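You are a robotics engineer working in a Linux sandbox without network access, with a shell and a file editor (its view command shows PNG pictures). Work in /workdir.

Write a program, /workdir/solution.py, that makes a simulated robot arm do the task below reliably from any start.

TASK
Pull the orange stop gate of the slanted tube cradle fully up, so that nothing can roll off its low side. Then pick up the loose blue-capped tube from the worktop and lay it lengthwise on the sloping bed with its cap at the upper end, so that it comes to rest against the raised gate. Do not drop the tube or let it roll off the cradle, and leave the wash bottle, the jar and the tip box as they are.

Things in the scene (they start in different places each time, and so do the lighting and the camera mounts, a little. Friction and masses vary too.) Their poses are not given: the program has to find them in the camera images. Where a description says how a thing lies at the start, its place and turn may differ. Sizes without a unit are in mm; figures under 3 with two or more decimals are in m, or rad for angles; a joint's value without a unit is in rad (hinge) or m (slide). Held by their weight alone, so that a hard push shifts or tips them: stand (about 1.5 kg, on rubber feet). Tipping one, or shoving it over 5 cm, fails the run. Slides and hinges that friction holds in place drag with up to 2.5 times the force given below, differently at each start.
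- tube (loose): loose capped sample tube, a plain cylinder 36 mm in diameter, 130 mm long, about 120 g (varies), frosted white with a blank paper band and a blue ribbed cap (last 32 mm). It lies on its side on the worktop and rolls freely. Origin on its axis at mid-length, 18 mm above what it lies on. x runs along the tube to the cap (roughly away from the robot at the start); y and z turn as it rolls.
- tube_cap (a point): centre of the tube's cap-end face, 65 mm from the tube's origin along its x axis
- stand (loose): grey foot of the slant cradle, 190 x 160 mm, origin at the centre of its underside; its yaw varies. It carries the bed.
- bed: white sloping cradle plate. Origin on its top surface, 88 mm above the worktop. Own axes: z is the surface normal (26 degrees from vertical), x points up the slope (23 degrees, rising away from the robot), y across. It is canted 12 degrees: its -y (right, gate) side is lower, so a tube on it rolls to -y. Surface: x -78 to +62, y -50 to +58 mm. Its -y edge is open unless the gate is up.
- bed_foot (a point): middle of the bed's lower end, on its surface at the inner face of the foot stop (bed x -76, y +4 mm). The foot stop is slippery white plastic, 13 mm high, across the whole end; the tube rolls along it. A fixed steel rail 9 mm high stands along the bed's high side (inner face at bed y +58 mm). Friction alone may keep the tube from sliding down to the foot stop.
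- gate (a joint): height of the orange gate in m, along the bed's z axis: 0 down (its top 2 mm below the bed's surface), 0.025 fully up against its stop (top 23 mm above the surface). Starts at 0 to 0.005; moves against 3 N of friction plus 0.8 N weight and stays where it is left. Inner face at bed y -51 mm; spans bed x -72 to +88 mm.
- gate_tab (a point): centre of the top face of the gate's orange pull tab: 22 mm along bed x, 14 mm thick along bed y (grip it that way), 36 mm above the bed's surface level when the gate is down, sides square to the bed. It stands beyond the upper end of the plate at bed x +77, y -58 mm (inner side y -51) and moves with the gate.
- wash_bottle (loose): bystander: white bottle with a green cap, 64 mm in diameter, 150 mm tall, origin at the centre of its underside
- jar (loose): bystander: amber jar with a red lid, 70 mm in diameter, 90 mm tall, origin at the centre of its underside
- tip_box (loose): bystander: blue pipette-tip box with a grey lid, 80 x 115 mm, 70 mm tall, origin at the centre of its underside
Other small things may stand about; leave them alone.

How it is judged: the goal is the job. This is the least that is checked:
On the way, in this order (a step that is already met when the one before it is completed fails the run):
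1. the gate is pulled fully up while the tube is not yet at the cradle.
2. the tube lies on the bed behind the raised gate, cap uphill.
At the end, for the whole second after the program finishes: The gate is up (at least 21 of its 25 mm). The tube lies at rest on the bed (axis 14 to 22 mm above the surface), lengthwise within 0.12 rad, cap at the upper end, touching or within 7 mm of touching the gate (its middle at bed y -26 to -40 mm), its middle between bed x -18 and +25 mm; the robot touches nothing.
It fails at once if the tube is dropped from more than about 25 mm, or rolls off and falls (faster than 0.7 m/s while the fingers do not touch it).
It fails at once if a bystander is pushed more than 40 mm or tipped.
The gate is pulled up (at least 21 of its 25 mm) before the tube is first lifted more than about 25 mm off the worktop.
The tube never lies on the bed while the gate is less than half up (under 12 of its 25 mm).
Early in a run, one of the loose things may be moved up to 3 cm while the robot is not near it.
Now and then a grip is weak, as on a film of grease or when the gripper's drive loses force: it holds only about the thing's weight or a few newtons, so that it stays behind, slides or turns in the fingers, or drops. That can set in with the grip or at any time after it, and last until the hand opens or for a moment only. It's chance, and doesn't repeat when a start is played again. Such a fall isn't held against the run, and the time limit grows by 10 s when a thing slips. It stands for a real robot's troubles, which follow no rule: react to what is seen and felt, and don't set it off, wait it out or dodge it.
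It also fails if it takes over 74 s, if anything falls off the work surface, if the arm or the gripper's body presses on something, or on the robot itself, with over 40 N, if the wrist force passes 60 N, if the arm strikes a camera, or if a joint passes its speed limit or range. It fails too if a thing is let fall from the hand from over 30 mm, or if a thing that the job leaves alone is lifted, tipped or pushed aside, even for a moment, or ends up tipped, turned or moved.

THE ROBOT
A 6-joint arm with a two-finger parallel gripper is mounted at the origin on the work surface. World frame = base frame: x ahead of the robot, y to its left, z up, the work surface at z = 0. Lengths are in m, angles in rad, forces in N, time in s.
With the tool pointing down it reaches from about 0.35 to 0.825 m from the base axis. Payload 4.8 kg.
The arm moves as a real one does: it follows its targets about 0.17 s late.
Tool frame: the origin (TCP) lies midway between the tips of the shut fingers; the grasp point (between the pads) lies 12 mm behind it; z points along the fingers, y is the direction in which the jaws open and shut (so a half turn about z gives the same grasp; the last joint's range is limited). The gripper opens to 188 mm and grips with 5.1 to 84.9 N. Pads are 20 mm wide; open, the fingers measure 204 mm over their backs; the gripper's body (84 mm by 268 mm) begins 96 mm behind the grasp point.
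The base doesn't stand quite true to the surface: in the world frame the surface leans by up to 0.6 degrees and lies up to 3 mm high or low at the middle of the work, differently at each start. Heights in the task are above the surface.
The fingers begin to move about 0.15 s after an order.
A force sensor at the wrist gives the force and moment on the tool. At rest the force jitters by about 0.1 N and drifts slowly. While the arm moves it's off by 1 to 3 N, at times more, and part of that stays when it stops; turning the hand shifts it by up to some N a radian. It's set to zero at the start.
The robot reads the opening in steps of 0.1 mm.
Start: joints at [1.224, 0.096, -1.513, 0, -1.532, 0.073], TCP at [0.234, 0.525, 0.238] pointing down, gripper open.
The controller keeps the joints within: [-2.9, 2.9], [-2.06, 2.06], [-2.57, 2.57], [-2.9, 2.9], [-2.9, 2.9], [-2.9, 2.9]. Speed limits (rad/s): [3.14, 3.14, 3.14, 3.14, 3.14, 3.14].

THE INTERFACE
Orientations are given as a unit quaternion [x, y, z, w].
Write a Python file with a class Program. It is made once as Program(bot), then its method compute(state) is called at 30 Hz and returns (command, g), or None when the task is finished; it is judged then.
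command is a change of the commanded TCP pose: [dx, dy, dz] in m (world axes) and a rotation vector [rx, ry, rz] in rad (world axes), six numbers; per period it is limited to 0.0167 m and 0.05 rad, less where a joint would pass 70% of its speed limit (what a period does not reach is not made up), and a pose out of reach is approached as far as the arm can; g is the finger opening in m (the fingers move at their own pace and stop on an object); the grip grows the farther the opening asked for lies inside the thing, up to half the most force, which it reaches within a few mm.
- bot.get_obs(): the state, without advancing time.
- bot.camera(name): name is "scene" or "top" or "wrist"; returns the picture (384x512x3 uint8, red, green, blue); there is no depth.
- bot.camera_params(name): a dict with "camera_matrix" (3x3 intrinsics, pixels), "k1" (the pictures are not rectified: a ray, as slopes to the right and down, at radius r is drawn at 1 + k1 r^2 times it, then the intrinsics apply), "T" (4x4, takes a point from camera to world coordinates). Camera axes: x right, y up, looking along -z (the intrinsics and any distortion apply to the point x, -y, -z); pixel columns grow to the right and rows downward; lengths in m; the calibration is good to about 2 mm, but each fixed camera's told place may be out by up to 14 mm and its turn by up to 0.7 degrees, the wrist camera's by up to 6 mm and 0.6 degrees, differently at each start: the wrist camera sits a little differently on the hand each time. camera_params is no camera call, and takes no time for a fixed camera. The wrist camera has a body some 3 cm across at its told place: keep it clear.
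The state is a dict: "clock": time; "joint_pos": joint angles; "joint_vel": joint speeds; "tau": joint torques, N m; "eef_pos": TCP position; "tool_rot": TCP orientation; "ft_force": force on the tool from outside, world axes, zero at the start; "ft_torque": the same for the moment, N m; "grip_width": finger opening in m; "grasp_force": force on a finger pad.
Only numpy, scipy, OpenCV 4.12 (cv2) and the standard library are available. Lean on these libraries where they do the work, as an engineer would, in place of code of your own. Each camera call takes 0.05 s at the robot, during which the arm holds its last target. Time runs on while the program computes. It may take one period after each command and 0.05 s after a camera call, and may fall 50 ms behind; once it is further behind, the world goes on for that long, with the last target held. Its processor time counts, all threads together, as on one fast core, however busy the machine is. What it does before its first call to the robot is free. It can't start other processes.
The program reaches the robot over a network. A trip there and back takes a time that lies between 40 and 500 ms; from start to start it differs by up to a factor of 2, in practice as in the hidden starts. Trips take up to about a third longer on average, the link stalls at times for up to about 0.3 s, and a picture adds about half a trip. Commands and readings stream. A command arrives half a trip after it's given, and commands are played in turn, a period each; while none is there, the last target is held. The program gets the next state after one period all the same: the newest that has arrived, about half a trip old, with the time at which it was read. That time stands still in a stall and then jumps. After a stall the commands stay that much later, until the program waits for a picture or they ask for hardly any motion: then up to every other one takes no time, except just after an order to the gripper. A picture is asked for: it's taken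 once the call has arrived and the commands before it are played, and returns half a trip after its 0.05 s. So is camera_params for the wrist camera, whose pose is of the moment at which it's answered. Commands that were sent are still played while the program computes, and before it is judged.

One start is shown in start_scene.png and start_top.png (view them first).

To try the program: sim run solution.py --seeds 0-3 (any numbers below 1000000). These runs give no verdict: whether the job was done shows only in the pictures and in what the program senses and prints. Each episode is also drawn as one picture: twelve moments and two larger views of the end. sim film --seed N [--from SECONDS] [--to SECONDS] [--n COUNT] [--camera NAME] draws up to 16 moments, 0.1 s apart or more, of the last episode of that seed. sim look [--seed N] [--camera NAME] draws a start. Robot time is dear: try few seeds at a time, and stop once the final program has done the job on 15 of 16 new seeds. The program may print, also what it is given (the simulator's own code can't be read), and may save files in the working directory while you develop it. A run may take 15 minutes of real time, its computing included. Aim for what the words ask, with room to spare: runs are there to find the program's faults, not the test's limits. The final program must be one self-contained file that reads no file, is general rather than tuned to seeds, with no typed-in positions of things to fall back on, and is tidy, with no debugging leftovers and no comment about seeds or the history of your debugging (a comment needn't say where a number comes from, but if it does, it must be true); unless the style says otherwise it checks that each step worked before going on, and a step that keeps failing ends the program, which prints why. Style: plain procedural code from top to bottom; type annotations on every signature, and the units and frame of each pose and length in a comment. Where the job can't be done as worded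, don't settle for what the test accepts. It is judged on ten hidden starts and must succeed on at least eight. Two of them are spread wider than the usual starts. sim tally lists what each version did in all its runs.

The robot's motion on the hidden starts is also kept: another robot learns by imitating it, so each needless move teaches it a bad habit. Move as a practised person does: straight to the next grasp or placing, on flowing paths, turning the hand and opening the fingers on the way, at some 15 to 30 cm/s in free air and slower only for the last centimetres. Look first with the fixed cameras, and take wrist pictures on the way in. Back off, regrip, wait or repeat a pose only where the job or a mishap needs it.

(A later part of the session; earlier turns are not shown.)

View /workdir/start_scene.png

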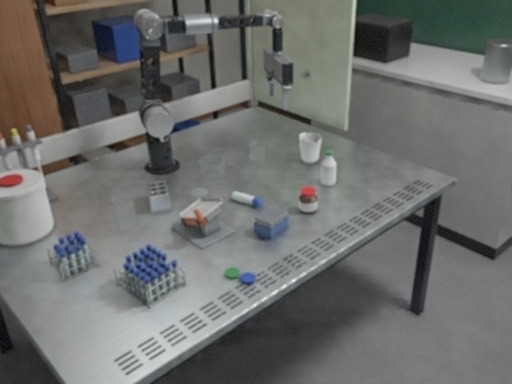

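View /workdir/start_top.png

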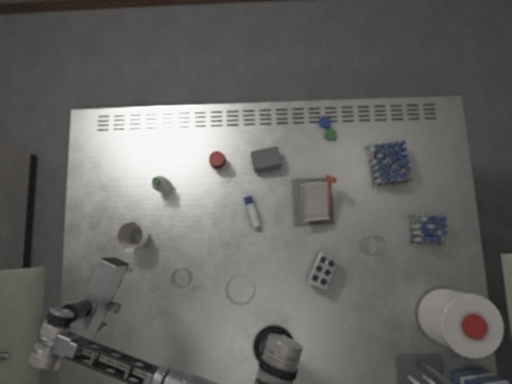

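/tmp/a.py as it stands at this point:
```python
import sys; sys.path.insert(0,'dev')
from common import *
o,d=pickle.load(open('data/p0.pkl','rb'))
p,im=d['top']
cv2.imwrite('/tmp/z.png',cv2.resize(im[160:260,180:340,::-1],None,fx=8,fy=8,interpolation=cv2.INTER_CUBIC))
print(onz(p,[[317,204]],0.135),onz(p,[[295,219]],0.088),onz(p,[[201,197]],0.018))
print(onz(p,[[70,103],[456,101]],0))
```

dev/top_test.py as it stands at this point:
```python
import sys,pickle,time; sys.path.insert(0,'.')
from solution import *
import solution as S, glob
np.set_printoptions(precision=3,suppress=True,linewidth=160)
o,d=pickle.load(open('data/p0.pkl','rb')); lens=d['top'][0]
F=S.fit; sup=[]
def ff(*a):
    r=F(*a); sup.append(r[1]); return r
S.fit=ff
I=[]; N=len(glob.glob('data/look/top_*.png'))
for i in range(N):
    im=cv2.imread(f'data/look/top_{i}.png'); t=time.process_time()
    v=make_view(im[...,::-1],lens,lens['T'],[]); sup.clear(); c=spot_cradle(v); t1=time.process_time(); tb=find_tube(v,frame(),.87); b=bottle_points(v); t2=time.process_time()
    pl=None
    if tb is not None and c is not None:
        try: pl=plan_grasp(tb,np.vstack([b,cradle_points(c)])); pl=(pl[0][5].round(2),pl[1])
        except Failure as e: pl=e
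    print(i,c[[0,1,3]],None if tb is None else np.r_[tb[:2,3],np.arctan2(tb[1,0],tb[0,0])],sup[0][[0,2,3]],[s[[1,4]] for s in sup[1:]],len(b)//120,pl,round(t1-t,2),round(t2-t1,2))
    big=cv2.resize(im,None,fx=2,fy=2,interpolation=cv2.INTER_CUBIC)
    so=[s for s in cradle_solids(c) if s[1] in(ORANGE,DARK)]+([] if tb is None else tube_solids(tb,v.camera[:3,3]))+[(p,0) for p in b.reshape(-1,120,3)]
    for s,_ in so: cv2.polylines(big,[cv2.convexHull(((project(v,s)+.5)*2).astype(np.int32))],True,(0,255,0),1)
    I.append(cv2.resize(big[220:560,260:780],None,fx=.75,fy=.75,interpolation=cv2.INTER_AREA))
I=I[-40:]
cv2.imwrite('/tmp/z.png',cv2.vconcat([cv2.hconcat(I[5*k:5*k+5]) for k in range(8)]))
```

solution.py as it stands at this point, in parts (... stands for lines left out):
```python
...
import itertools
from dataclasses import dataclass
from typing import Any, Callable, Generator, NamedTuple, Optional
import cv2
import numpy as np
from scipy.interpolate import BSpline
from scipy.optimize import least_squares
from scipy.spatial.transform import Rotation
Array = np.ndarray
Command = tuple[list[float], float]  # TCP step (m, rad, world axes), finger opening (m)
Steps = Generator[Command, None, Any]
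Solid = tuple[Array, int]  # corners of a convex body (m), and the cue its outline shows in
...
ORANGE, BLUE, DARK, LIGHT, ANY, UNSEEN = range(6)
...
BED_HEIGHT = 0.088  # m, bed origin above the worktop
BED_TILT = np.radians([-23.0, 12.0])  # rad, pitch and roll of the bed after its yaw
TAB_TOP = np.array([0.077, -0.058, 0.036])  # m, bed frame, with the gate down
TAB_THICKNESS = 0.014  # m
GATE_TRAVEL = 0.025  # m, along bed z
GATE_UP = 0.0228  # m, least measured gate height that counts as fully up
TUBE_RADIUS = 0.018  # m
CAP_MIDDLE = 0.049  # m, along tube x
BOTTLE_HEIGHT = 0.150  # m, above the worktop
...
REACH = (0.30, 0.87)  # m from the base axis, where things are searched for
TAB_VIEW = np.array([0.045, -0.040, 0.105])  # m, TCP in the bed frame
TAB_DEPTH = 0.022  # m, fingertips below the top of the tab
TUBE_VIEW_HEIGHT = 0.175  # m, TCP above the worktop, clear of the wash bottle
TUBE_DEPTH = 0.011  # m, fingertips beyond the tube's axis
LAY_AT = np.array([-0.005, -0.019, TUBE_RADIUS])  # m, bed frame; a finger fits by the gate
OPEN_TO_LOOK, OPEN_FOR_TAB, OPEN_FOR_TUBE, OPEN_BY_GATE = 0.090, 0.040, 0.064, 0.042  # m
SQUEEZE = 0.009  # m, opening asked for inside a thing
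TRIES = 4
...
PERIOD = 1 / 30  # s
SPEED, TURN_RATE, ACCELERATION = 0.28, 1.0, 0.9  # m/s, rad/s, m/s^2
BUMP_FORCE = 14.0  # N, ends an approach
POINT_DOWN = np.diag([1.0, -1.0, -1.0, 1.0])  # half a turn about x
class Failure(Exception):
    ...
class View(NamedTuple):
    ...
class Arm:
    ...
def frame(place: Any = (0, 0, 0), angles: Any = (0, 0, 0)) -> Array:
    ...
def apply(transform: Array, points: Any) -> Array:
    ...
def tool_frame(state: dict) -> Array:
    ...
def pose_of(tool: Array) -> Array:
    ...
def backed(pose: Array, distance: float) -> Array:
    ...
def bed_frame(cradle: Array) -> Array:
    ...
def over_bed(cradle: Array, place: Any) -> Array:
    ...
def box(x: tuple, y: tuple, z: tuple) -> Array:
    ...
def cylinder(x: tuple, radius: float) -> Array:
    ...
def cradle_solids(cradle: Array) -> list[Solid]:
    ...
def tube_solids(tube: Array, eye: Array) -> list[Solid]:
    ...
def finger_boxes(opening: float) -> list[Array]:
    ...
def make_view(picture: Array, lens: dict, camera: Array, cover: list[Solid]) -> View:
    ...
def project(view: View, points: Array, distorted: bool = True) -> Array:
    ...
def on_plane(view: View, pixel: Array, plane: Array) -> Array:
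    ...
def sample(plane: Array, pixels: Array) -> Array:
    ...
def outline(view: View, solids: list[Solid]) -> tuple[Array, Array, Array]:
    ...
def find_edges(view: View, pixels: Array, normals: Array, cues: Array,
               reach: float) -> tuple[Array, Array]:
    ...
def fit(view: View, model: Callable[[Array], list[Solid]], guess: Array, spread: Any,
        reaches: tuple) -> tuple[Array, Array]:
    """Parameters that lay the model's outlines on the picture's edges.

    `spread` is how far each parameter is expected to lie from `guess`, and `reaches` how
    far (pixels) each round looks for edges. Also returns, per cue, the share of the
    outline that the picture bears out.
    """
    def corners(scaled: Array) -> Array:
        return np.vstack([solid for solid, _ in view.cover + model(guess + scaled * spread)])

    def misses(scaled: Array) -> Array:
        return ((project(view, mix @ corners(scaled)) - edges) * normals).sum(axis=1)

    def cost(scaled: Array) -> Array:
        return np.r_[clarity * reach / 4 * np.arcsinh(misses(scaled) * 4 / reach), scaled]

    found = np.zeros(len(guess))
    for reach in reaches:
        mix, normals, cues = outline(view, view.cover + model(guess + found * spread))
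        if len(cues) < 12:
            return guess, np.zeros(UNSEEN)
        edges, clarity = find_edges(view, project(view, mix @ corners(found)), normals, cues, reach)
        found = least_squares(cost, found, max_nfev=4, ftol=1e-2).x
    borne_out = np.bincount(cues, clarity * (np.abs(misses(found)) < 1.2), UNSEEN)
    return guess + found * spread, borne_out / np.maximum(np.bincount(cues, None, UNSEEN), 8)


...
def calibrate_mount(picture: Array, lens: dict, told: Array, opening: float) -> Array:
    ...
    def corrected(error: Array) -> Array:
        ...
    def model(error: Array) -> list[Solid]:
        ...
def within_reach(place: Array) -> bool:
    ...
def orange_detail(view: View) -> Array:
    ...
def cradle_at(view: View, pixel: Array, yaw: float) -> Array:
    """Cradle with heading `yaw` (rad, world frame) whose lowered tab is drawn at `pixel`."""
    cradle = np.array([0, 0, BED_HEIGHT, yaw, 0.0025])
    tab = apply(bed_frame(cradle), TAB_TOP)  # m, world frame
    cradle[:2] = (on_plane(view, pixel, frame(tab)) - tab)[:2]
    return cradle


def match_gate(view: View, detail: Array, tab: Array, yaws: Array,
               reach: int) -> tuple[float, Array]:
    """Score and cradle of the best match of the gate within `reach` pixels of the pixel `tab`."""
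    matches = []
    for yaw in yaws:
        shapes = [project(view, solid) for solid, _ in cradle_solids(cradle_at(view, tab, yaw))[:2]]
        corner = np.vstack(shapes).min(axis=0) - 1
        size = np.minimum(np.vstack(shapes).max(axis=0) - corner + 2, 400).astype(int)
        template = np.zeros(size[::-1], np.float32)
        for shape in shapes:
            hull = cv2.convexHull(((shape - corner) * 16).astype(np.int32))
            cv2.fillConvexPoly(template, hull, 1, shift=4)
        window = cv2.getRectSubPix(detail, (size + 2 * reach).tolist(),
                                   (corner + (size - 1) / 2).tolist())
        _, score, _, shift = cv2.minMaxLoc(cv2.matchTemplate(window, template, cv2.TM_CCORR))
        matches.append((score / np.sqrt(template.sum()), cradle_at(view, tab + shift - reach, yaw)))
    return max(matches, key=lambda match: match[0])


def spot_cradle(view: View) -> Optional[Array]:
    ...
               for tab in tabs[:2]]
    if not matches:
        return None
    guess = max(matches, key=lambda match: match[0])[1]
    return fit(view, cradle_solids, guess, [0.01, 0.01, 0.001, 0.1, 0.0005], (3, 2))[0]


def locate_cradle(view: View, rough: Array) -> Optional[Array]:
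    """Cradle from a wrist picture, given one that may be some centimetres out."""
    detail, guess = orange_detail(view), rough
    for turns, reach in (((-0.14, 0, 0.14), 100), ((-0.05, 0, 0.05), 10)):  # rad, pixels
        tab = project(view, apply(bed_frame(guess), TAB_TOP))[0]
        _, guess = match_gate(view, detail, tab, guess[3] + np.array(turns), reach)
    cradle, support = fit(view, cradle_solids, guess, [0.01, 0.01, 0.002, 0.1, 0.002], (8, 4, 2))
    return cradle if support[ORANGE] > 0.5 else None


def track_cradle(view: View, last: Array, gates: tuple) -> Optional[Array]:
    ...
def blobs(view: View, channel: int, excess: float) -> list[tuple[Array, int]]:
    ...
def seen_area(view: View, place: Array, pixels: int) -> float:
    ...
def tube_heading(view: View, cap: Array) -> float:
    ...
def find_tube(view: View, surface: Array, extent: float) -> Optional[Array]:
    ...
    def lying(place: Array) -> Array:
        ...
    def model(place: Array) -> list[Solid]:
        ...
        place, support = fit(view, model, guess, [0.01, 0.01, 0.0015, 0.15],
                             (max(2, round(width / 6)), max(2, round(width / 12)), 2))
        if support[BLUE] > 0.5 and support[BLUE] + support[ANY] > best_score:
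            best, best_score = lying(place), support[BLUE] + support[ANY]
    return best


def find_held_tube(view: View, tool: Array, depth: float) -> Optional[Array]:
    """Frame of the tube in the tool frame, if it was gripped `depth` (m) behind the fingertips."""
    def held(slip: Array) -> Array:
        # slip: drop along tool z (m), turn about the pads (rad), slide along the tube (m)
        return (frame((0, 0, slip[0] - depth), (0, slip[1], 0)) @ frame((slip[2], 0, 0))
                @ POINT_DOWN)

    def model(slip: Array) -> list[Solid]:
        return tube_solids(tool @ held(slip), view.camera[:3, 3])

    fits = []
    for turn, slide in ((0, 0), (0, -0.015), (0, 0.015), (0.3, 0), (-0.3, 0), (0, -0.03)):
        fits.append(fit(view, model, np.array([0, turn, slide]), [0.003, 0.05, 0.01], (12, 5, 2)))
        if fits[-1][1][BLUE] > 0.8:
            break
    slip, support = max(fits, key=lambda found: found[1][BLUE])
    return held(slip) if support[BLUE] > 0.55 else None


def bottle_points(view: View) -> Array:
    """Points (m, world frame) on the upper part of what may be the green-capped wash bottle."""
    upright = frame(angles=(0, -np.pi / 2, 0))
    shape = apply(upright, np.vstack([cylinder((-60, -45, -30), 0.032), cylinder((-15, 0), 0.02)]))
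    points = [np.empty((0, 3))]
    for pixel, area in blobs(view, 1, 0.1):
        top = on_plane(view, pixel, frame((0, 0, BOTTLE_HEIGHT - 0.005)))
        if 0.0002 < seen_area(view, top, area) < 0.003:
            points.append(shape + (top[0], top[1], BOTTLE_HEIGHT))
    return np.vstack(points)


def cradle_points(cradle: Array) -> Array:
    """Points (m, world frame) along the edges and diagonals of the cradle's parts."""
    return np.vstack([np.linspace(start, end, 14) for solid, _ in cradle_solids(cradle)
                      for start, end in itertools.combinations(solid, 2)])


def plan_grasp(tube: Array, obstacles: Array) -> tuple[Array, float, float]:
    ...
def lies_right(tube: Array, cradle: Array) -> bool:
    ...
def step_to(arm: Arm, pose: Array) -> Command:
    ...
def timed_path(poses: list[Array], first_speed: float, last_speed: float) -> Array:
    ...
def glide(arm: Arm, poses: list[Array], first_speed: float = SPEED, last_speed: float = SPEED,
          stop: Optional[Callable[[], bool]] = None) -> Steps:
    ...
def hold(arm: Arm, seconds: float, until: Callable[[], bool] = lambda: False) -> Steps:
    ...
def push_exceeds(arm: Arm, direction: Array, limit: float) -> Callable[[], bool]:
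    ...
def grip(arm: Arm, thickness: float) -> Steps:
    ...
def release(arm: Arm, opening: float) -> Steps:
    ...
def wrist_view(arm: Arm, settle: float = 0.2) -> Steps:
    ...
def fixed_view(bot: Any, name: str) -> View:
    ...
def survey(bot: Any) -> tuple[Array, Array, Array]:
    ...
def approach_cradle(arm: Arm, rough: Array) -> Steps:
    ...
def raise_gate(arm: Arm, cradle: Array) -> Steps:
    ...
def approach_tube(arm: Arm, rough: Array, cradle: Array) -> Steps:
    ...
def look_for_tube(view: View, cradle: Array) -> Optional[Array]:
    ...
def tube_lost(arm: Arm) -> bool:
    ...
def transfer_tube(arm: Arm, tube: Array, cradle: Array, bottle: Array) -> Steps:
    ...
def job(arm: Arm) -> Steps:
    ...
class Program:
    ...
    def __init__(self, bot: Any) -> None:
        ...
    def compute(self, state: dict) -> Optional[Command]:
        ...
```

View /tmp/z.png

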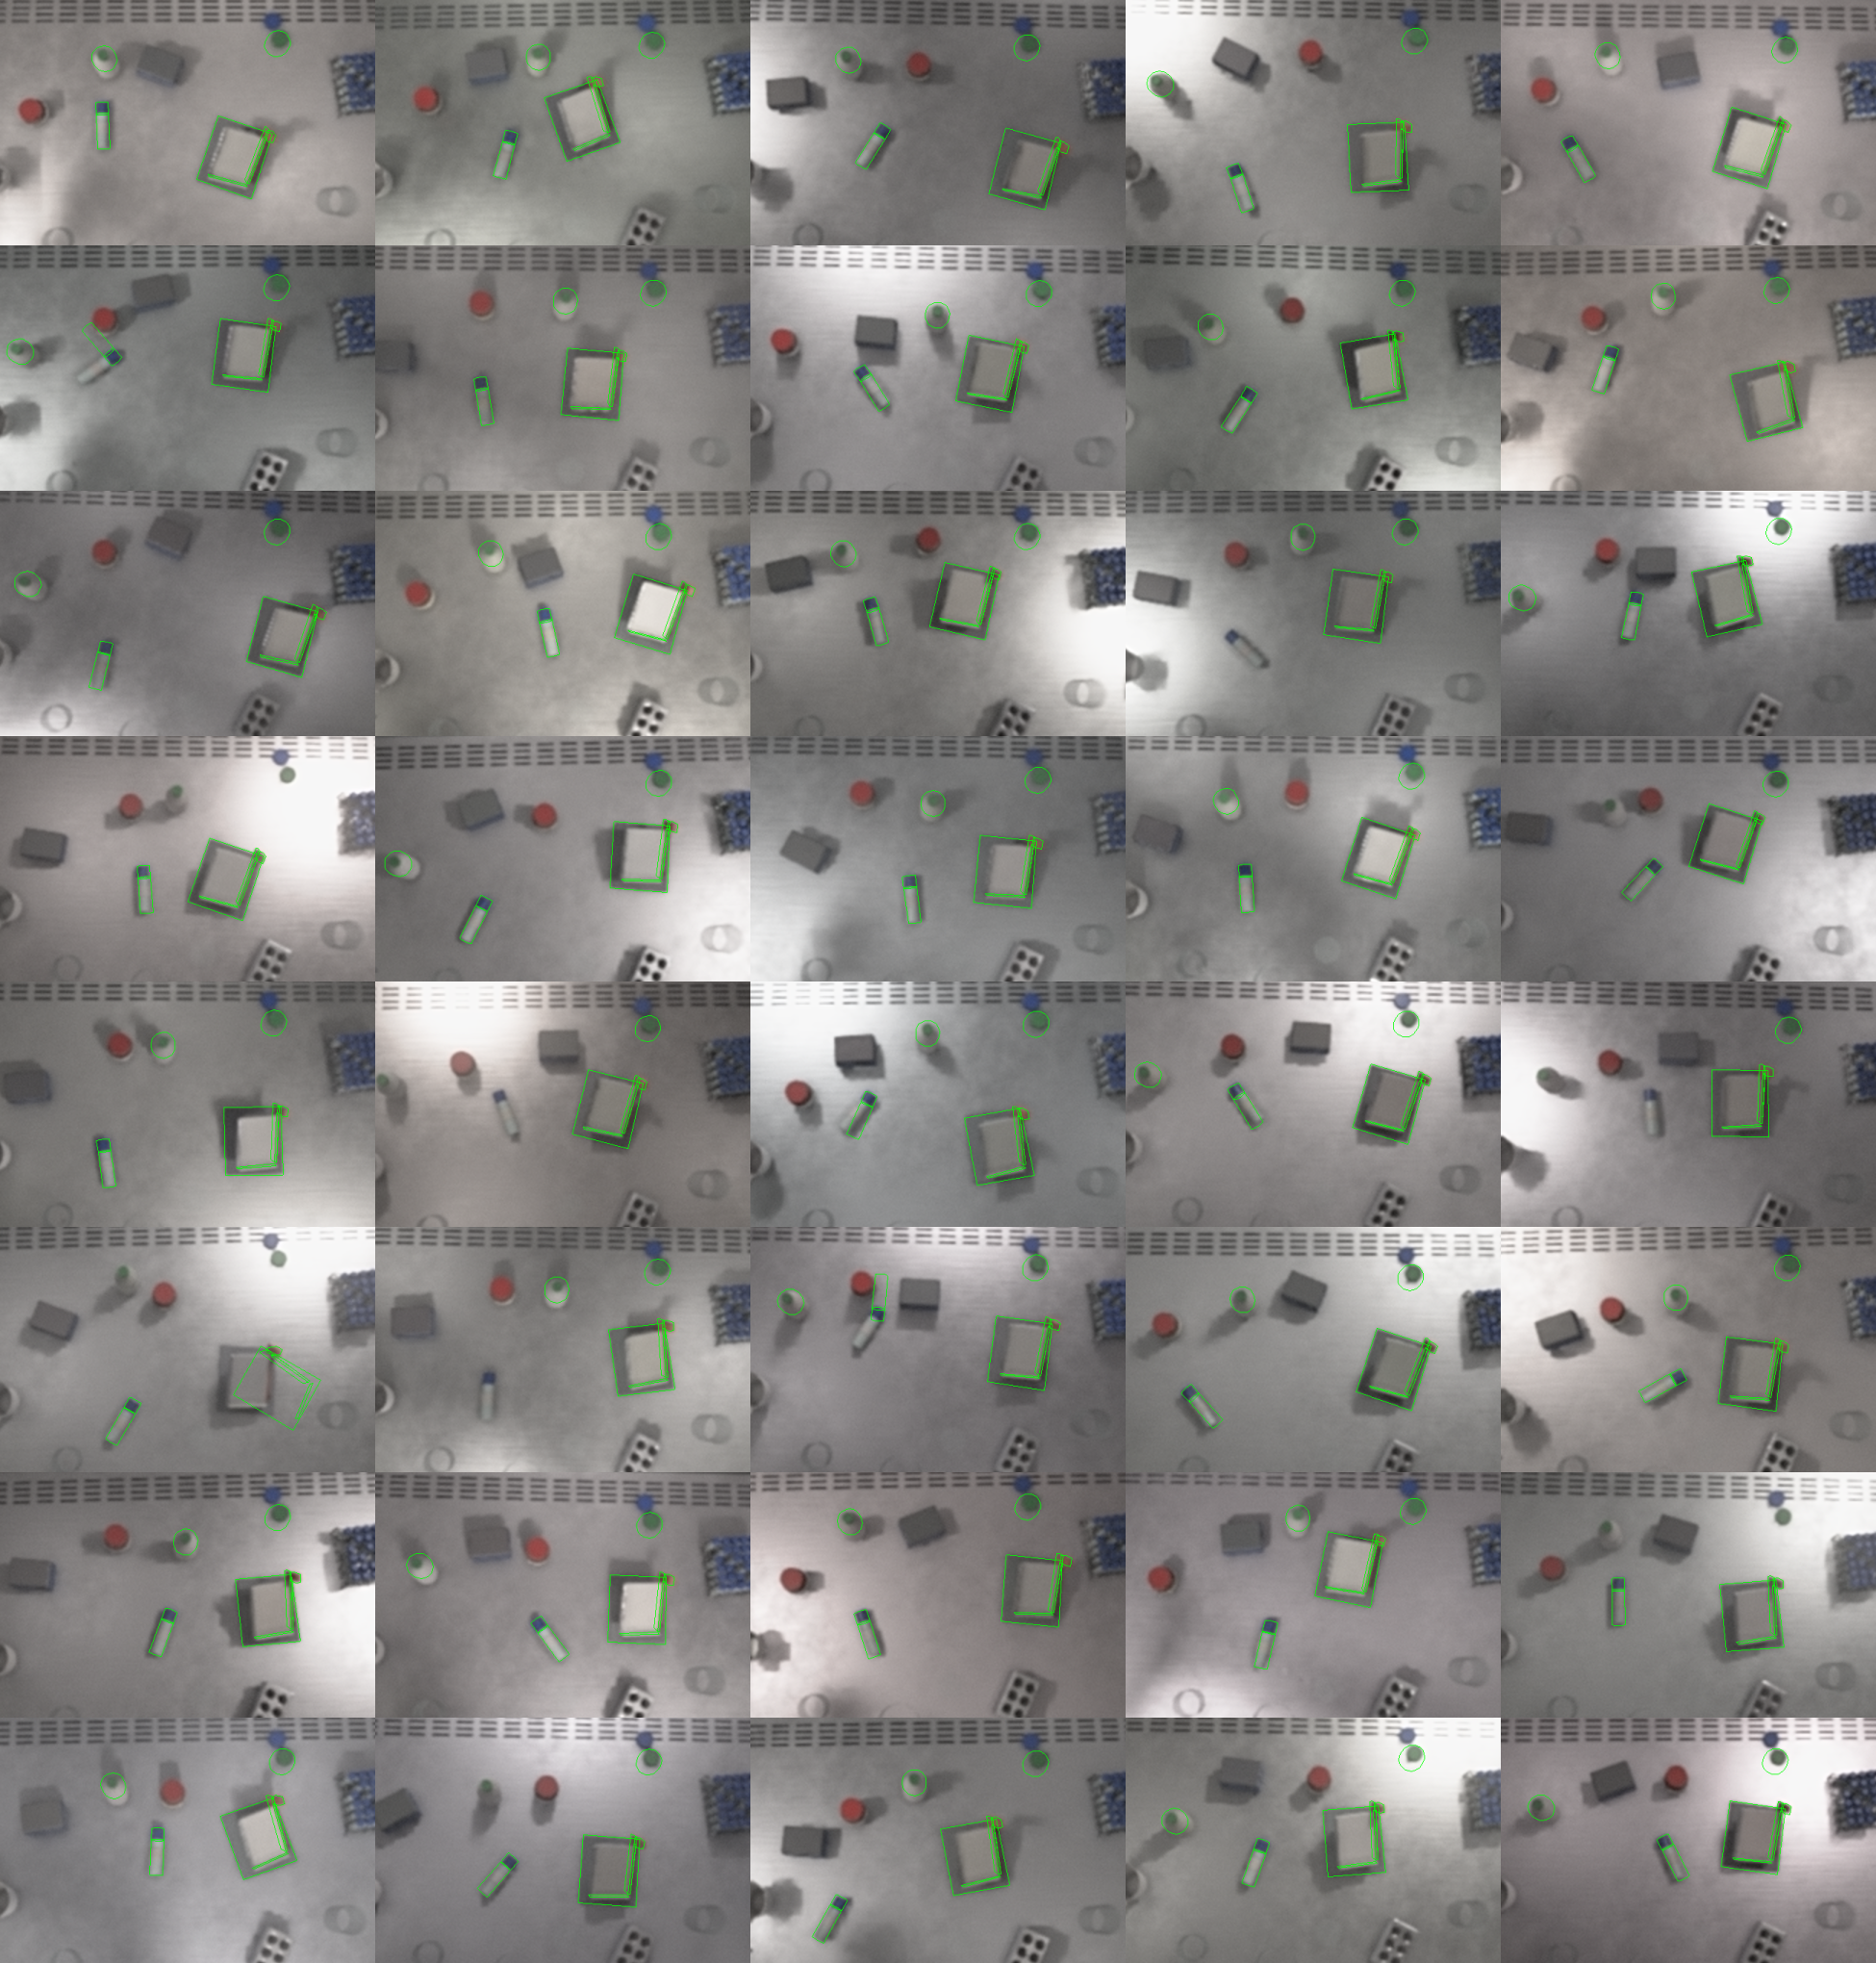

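```bash
cd /workdir; (for s in $(seq 40 159); do f=$(sim look --seed $s --camera top | awk '{print $2}'); mv $f data/look/top_$s.png; done; for s in $(seq 0 19); do f=$(sim look --seed $s --camera wrist | awk '{print $2}'); mv $f data/look/wrist_$s.png;  f=$(sim look --seed $s --camera scene | awk '{print $2}'); mv $f data/look/scene_$s.png; done)
python3 - <<'E'
s=open('solution.py').read()
a=s.index("def match_gate"); b=s.index("def locate_cradle")
s=s[:a]+'''def match_gate(view: View, detail: Array, tab: Array, yaw: float,
               reach: int) -> tuple[float, Array]:
    """Score and cradle of the best match of the gate within `reach` pixels of the pixel `tab`."""
    shapes = [project(view, solid) for solid, _ in cradle_solids(cradle_at(view, tab, yaw))[:2]]
    corner = np.vstack(shapes).min(axis=0) - 1
    size = np.minimum(np.vstack(shapes).max(axis=0) - corner + 2, 400).astype(int)
    template = np.zeros(size[::-1], np.float32)
    for shape in shapes:
        hull = cv2.convexHull(((shape - corner) * 16).astype(np.int32))
        cv2.fillConvexPoly(template, hull, 1, shift=4)
    window = cv2.getRectSubPix(detail, (size + 2 * reach).tolist(),
                               (corner + (size - 1) / 2).tolist())
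    _, score, _, shift = cv2.minMaxLoc(cv2.matchTemplate(window, template, cv2.TM_CCORR))
    return score / np.sqrt(template.sum()), cradle_at(view, tab + shift - reach, yaw)


def spot_cradle(view: View) -> Optional[Array]:
    """Rough cradle from a fixed camera."""
    detail = orange_detail(view)
    peaks = np.argwhere((detail == cv2.dilate(detail, np.ones((15, 15)))) & (detail > 3))
    peaks = sorted(peaks, key=lambda peak: -detail[peak[0], peak[1]])
    tabs = [peak[::-1] for peak in peaks[:30] if within_reach(cradle_at(view, peak[::-1], 0))]
    matches = [match_gate(view, detail, tab, yaw, 8)
               for tab in tabs[:2] for yaw in np.radians(np.arange(-56, 57, 8))]
    for _, guess in sorted(matches, key=lambda match: -match[0]):
        cradle, support = fit(view, cradle_solids, guess, [0.01, 0.01, 0.001, 0.1, 0.0005], (4, 2))
        if support[DARK] > 0.55:
            return cradle
    return None


'''+s[b:]
s=s.replace('''        _, guess = match_gate(view, detail, tab, guess[3] + np.array(turns), reach)
''','''        matches = [match_gate(view, detail, tab, guess[3] + turn, reach) for turn in turns]
        guess = max(matches, key=lambda match: match[0])[1]
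''')
a=s.index("def blobs"); b=s.index("def find_held_tube")
s=s[:a]+'''def colour_patches(view: View, channel: int, plane: Array, least: float,
                   most: float) -> list[Array]:
    """Middles (m, world frame) of the patches in which one colour channel exceeds the others.

    The patches lie in the xy plane of the frame `plane` and cover `least` to `most` (m^2).
    """
    colours = list(cv2.split(view.rgb))
    colour = colours.pop(channel)
    excess = (colour - np.maximum(*colours) - 3) / (colour + 1)
    places = []
    for level in (0.2, 0.1, 0.04):  # glare washes colours out
        mask = cv2.morphologyEx((excess > level).astype(np.uint8), cv2.MORPH_OPEN, np.ones((3, 3)))
        _, _, stats, centres = cv2.connectedComponentsWithStats(mask)
        for pixel, area in zip(centres[1:], stats[1:, cv2.CC_STAT_AREA]):
            place = on_plane(view, pixel, plane)
            if (least < area * pixel_size(view, place) ** 2 < most and within_reach(place)
                    and all(np.linalg.norm(place - other) > 0.02 for other in places)):
                places.append(place)
    return places


def pixel_size(view: View, place: Array) -> float:
    """Width (m) of a pixel at `place` (m, world frame)."""
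    return float((place - view.camera[:3, 3]) @ view.camera[:3, 2] / view.matrix[0, 0])


def tube_heading(view: View, cap: Array) -> Optional[float]:
    """Heading (rad, in the frame `cap` at the cap's middle) with a plain pale body behind it."""
    headings = np.radians(np.arange(0, 360, 5))
    along, across = np.meshgrid(np.linspace(-0.105, -0.025, 9), np.linspace(-0.028, 0.028, 15))
    strip = np.c_[along.ravel(), across.ravel(), np.zeros(along.size)]  # m from the cap's middle
    points = np.einsum("hij,pj->hpi", Rotation.from_euler("z", headings).as_matrix(), strip)
    pixels = project(view, apply(cap, points.reshape(-1, 3))).reshape(len(headings), -1, 2)
    rgb = sample(view.rgb, pixels).reshape(len(headings), *along.shape, 3)
    grey, tint = rgb.mean(axis=3), np.clip(rgb[..., 1] - rgb[..., 0], -10, 10).mean(axis=2)
    steps = np.minimum(np.abs(np.median(grey[:, 2:] - grey[:, :-2], axis=2)), 30)
    sides = np.sqrt(steps[:, :4].max(axis=1) * steps[:, -4:].max(axis=1))
    greener = tint[:, 4:-4].mean(axis=1) - tint[:, [0, -1]].mean(axis=1)
    middle = rgb[:, 5:-5].mean(axis=1)
    colourful = np.ptp(middle, axis=2).max(axis=1)
    uneven = middle.mean(axis=2).std(axis=1)
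    score = sides + 3 * greener - uneven - np.maximum(colourful - 15, 0)
    return float(headings[np.argmax(score)]) if score.max() > 3 else None


def find_tube(view: View, surface: Array, extent: float) -> Optional[Array]:
    """Tube (world frame) that lies on the frame `surface`, within `extent` (m) of its origin."""
    def lying(place: Array) -> Array:
        return surface @ frame(place[:3], (place[3], 0, 0))  # m and rad, surface frame

    def model(place: Array) -> list[Solid]:
        return tube_solids(lying(place), view.camera[:3, 3])

    best, best_score = None, 0.8
    for cap in colour_patches(view, 2, surface @ frame((0, 0, TUBE_RADIUS)), 0.0005, 0.0026):
        local = apply(np.linalg.inv(surface), cap)  # m, surface frame
        if np.hypot(*local[:2]) > extent:
            continue
        heading = tube_heading(view, surface @ frame(local))
        if heading is None:
            continue
        guess = np.r_[local - CAP_MIDDLE * np.array([np.cos(heading), np.sin(heading), 0]), heading]
        reaches = [max(2, round(reach / pixel_size(view, cap))) for reach in (0.006, 0.003, 0)]
        place, support = fit(view, model, guess, [0.01, 0.01, 0.0015, 0.15], reaches)
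        if support[BLUE] > 0.5 and support[BLUE] + support[ANY] > best_score:
            best, best_score = lying(place), support[BLUE] + support[ANY]
    return best


'''+s[b:]
a=s.index("    points = [np.empty((0, 3))]"); b=s.index("def cradle_points")
s=s[:a]+'''    tops = colour_patches(view, 1, frame((0, 0, BOTTLE_HEIGHT)), 0.0002, 0.003)
    return np.vstack([np.empty((0, 3))] + [shape + top for top in tops])


'''+s[b:]
s=s.replace("        reaches: tuple)","        reaches: Any)")
open('solution.py','w').write(s)
t=open('dev/top_test.py').read()
t=t.replace("print(i,c[[0,1,3]]","if c is None or tb is None or len(sup)>2 or len(b)!=240 or pl[1]!=.064 or sup[-1][1]+sup[-1][4]<1.15: print(i,None if c is None else c[[0,1,3]]").replace("so=[s for s in cradle_solids(c) if s[1] in(ORANGE,DARK)]","so=([] if c is None else [s for s in cradle_solids(c) if s[1] in(DARK,)])")
t=t.replace("    big=","    ALL.append(np.r_[c[[0,1,3]],tb[:2,3],np.arctan2(tb[1,0],tb[0,0])]) if c is not None and tb is not None else 0\n    big=").replace("I=[];","I=[];ALL=[];")
t=t[:t.index("I=I[-40:]")]+"""A=np.array(ALL); print(A.min(0),A.max(0)); np.save('data/all.npy',A)
I=[cv2.resize(i,None,fx=.5,fy=.5,interpolation=cv2.INTER_AREA) for i in I]
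cv2.imwrite('/tmp/z.png',cv2.vconcat([cv2.hconcat(I[10*k:10*k+10]) for k in range(16)]))
"""
open('dev/top_test.py','w').write(t)
E
OMP_NUM_THREADS=1 python3 dev/top_test.py
```

```text
5 [ 0.639 -0.159 -0.152] [ 0.607  0.252 -0.914] [0.29  0.869 1.   ] [array([1.   , 0.611]), array([0.088, 0.52 ])] 2 (np.float64(0.0), 0.064) 0.04 0.05
10 [ 0.534 -0.264 -0.297] [ 0.457  0.233 -0.114] [0.333 0.883 1.   ] [array([0.625, 0.463]), array([0.852, 0.813])] 2 (np.float64(0.0), 0.064) 0.06 0.09
24 [ 0.605 -0.144 -0.026] [ 0.577  0.113 -0.   ] [0.333 0.869 1.   ] [array([0.747, 0.662]), array([0.   , 0.566])] 2 (np.float64(0.0), 0.064) 0.04 0.04
25 [ 0.515 -0.16  -0.08 ] [ 0.409  0.19  -0.665] [0.147 0.262 0.   ] [array([0., 0.]), array([0., 0.]), array([0., 0.]), array([0.753, 0.63 ])] 2 (np.float64(0.0), 0.064) 0.07 0.02
36 [ 0.516 -0.126 -0.097] [ 0.507  0.185 -0.722] [0.378 0.836 0.375] [array([0.903, 0.646]), array([0.005, 0.483])] 2 (np.float64(0.0), 0.064) 0.04 0.04
41 [ 0.637 -0.024  0.214] [0.444 0.27  0.072] [0.314 0.869 1.   ] [array([0.61 , 0.876]), array([0.262, 0.527])] 1 (np.float64(0.0), 0.064) 0.04 0.04
43 [ 0.552 -0.26   0.217] [ 0.408  0.276 -0.21 ] [0.512 0.947 1.   ] [array([0.625, 0.767]), array([0.891, 0.652])] 2 (np.float64(0.0), 0.064) 0.04 0.05
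44 [ 0.492 -0.078  0.36 ] [ 0.612  0.078 -0.213] [0.378 0.867 0.5  ] [array([0.995, 0.545])] 2 (np.float64(-0.17), 0.05) 0.04 0.04
45 [ 0.559 -0.29   0.215] [ 0.465  0.103 -0.514] [0.495 0.929 1.   ] [array([0.941, 0.738]), array([0.   , 0.216])] 2 (np.float64(0.0), 0.064) 0.04 0.05
48 [ 0.551 -0.061  0.106] [ 0.66   0.09  -0.063] [0.381 0.77  1.   ] [array([1.   , 0.818])] 2 (np.float64(-0.33), 0.05) 0.05 0.05
52 [ 0.53  -0.027 -0.359] [ 0.618  0.107 -0.349] [0.417 0.833 1.   ] [array([1.   , 0.709])] 2 (np.float64(-0.33), 0.05) 0.04 0.03
67 [ 0.491 -0.211 -0.164] [ 0.468  0.252 -0.7  ] [0.358 0.898 1.   ] [array([0.75 , 0.635]), array([0.   , 0.526])] 2 (np.float64(0.0), 0.064) 0.06 0.08
68 [ 0.505 -0.154  0.109] [ 0.455 -0.006 -0.238] [0.323 0.883 0.625] [array([1.   , 0.583])] 2 (np.float64(-0.17), 0.05) 0.06 0.05
72 None [ 0.485  0.284 -0.281] [0.384 0.492 0.25 ] [array([0., 0.]), array([0., 0.]), array([0., 0.]), array([0., 0.]), array([0., 0.]), array([0., 0.]), array([0., 0.]), array([0., 0.]), array([0., 0.]), array([0., 0.]), array([0., 0.]), array([0., 0.]), array([0., 0.]), array([0., 0.]), array([0., 0.]), array([0., 0.]), array([0., 0.]), array([0., 0.]), array([0., 0.]), array([0., 0.]), array([0., 0.]), array([0., 0.]), array([0., 0.]), array([0., 0.]), array([0., 0.]), array([0., 0.]), array([0., 0.]), array([0., 0.]), array([0., 0.]), array([0.892, 0.696])] 2 None 0.58 0.04
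82 [ 0.624 -0.136  0.295] [0.588 0.061 0.207] [0.298 0.861 1.   ] [array([0.875, 0.636])] 2 (np.float64(-0.17), 0.05) 0.04 0.04
91 [ 0.615 -0.076 -0.147] [ 0.622  0.133 -0.174] [0.29  0.867 1.   ] [array([1.   , 0.591])] 2 (np.float64(-0.17), 0.05) 0.04 0.04
98 [ 0.629 -0.11  -0.186] [ 0.601  0.1   -0.077] [0.39  0.867 1.   ] [array([0.95, 0.5 ])] 2 (np.float64(-0.17), 0.05) 0.04 0.03
105 [ 0.559 -0.088 -0.015] [0.467 0.194 0.151] [0.463 0.86  0.25 ] [array([0.625, 0.637]), array([0.614, 0.917])] 2 (np.float64(0.0), 0.064) 0.04 0.05
118 [ 0.609 -0.062 -0.242] [ 0.496  0.213 -0.317] [0.409 0.504 1.   ] [array([0., 0.]), array([0.988, 0.547])] 2 (np.float64(0.0), 0.064) 0.07 0.04
124 [ 0.651 -0.079  0.166] [0.632 0.092 0.213] [0.321 0.869 1.   ] [array([0.875, 0.43 ]), array([0.235, 0.749])] 2 (np.float64(-0.33), 0.05) 0.04 0.05
133 [ 0.49  -0.123  0.089] [0.395 0.287 0.752] [0.425 0.554 0.778] [array([0.593, 0.477])] 2 (np.float64(0.0), 0.064) 0.06 0.05
147 [ 0.588 -0.226  0.027] [ 0.555  0.176 -0.491] [0.442 0.862 0.875] [array([0.133, 0.944]), array([0.   , 0.722]), array([0.018, 0.778]), array([0.764, 0.824])] 2 (np.float64(0.0), 0.064) 0.06 0.13
152 [ 0.49  -0.219  0.047] [ 0.467  0.208 -0.284] [0.362 0.869 0.625] [array([0.587, 0.364])] 2 (np.float64(0.0), 0.064) 0.06 0.06
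154 [ 0.575 -0.099 -0.239] [0.368 0.227 0.617] [0.547 0.855 1.   ] [array([0.875, 0.696]), array([0.18 , 0.652]), array([0.071, 0.543])] 2 (np.float64(0.0), 0.064) 0.06 0.11
156 [ 0.487 -0.249 -0.286] [ 0.569  0.251 -0.132] [0.391 0.864 1.   ] [array([0.982, 0.565])] 2 (np.float64(0.33), 0.05) 0.04 0.03
[ 0.471 -0.306 -0.377  0.368 -0.006 -1.033] [0.676 0.007 0.36  0.669 0.331 1.062]
```

View /tmp/z.png

```bash
cd /workdir; python3 -c "
import cv2
I=[cv2.resize(cv2.imread(f'data/look/top_{i}.png')[120:270,150:375],None,fx=2.6,fy=2.6,interpolation=cv2.INTER_CUBIC) for i in (44,48,52,68,72,124,156,118,133)]
cv2.imwrite('/tmp/y.png',cv2.vconcat([cv2.hconcat(I[3*k:3*k+3]) for k in range(3)]))"
```

View /tmp/y.png

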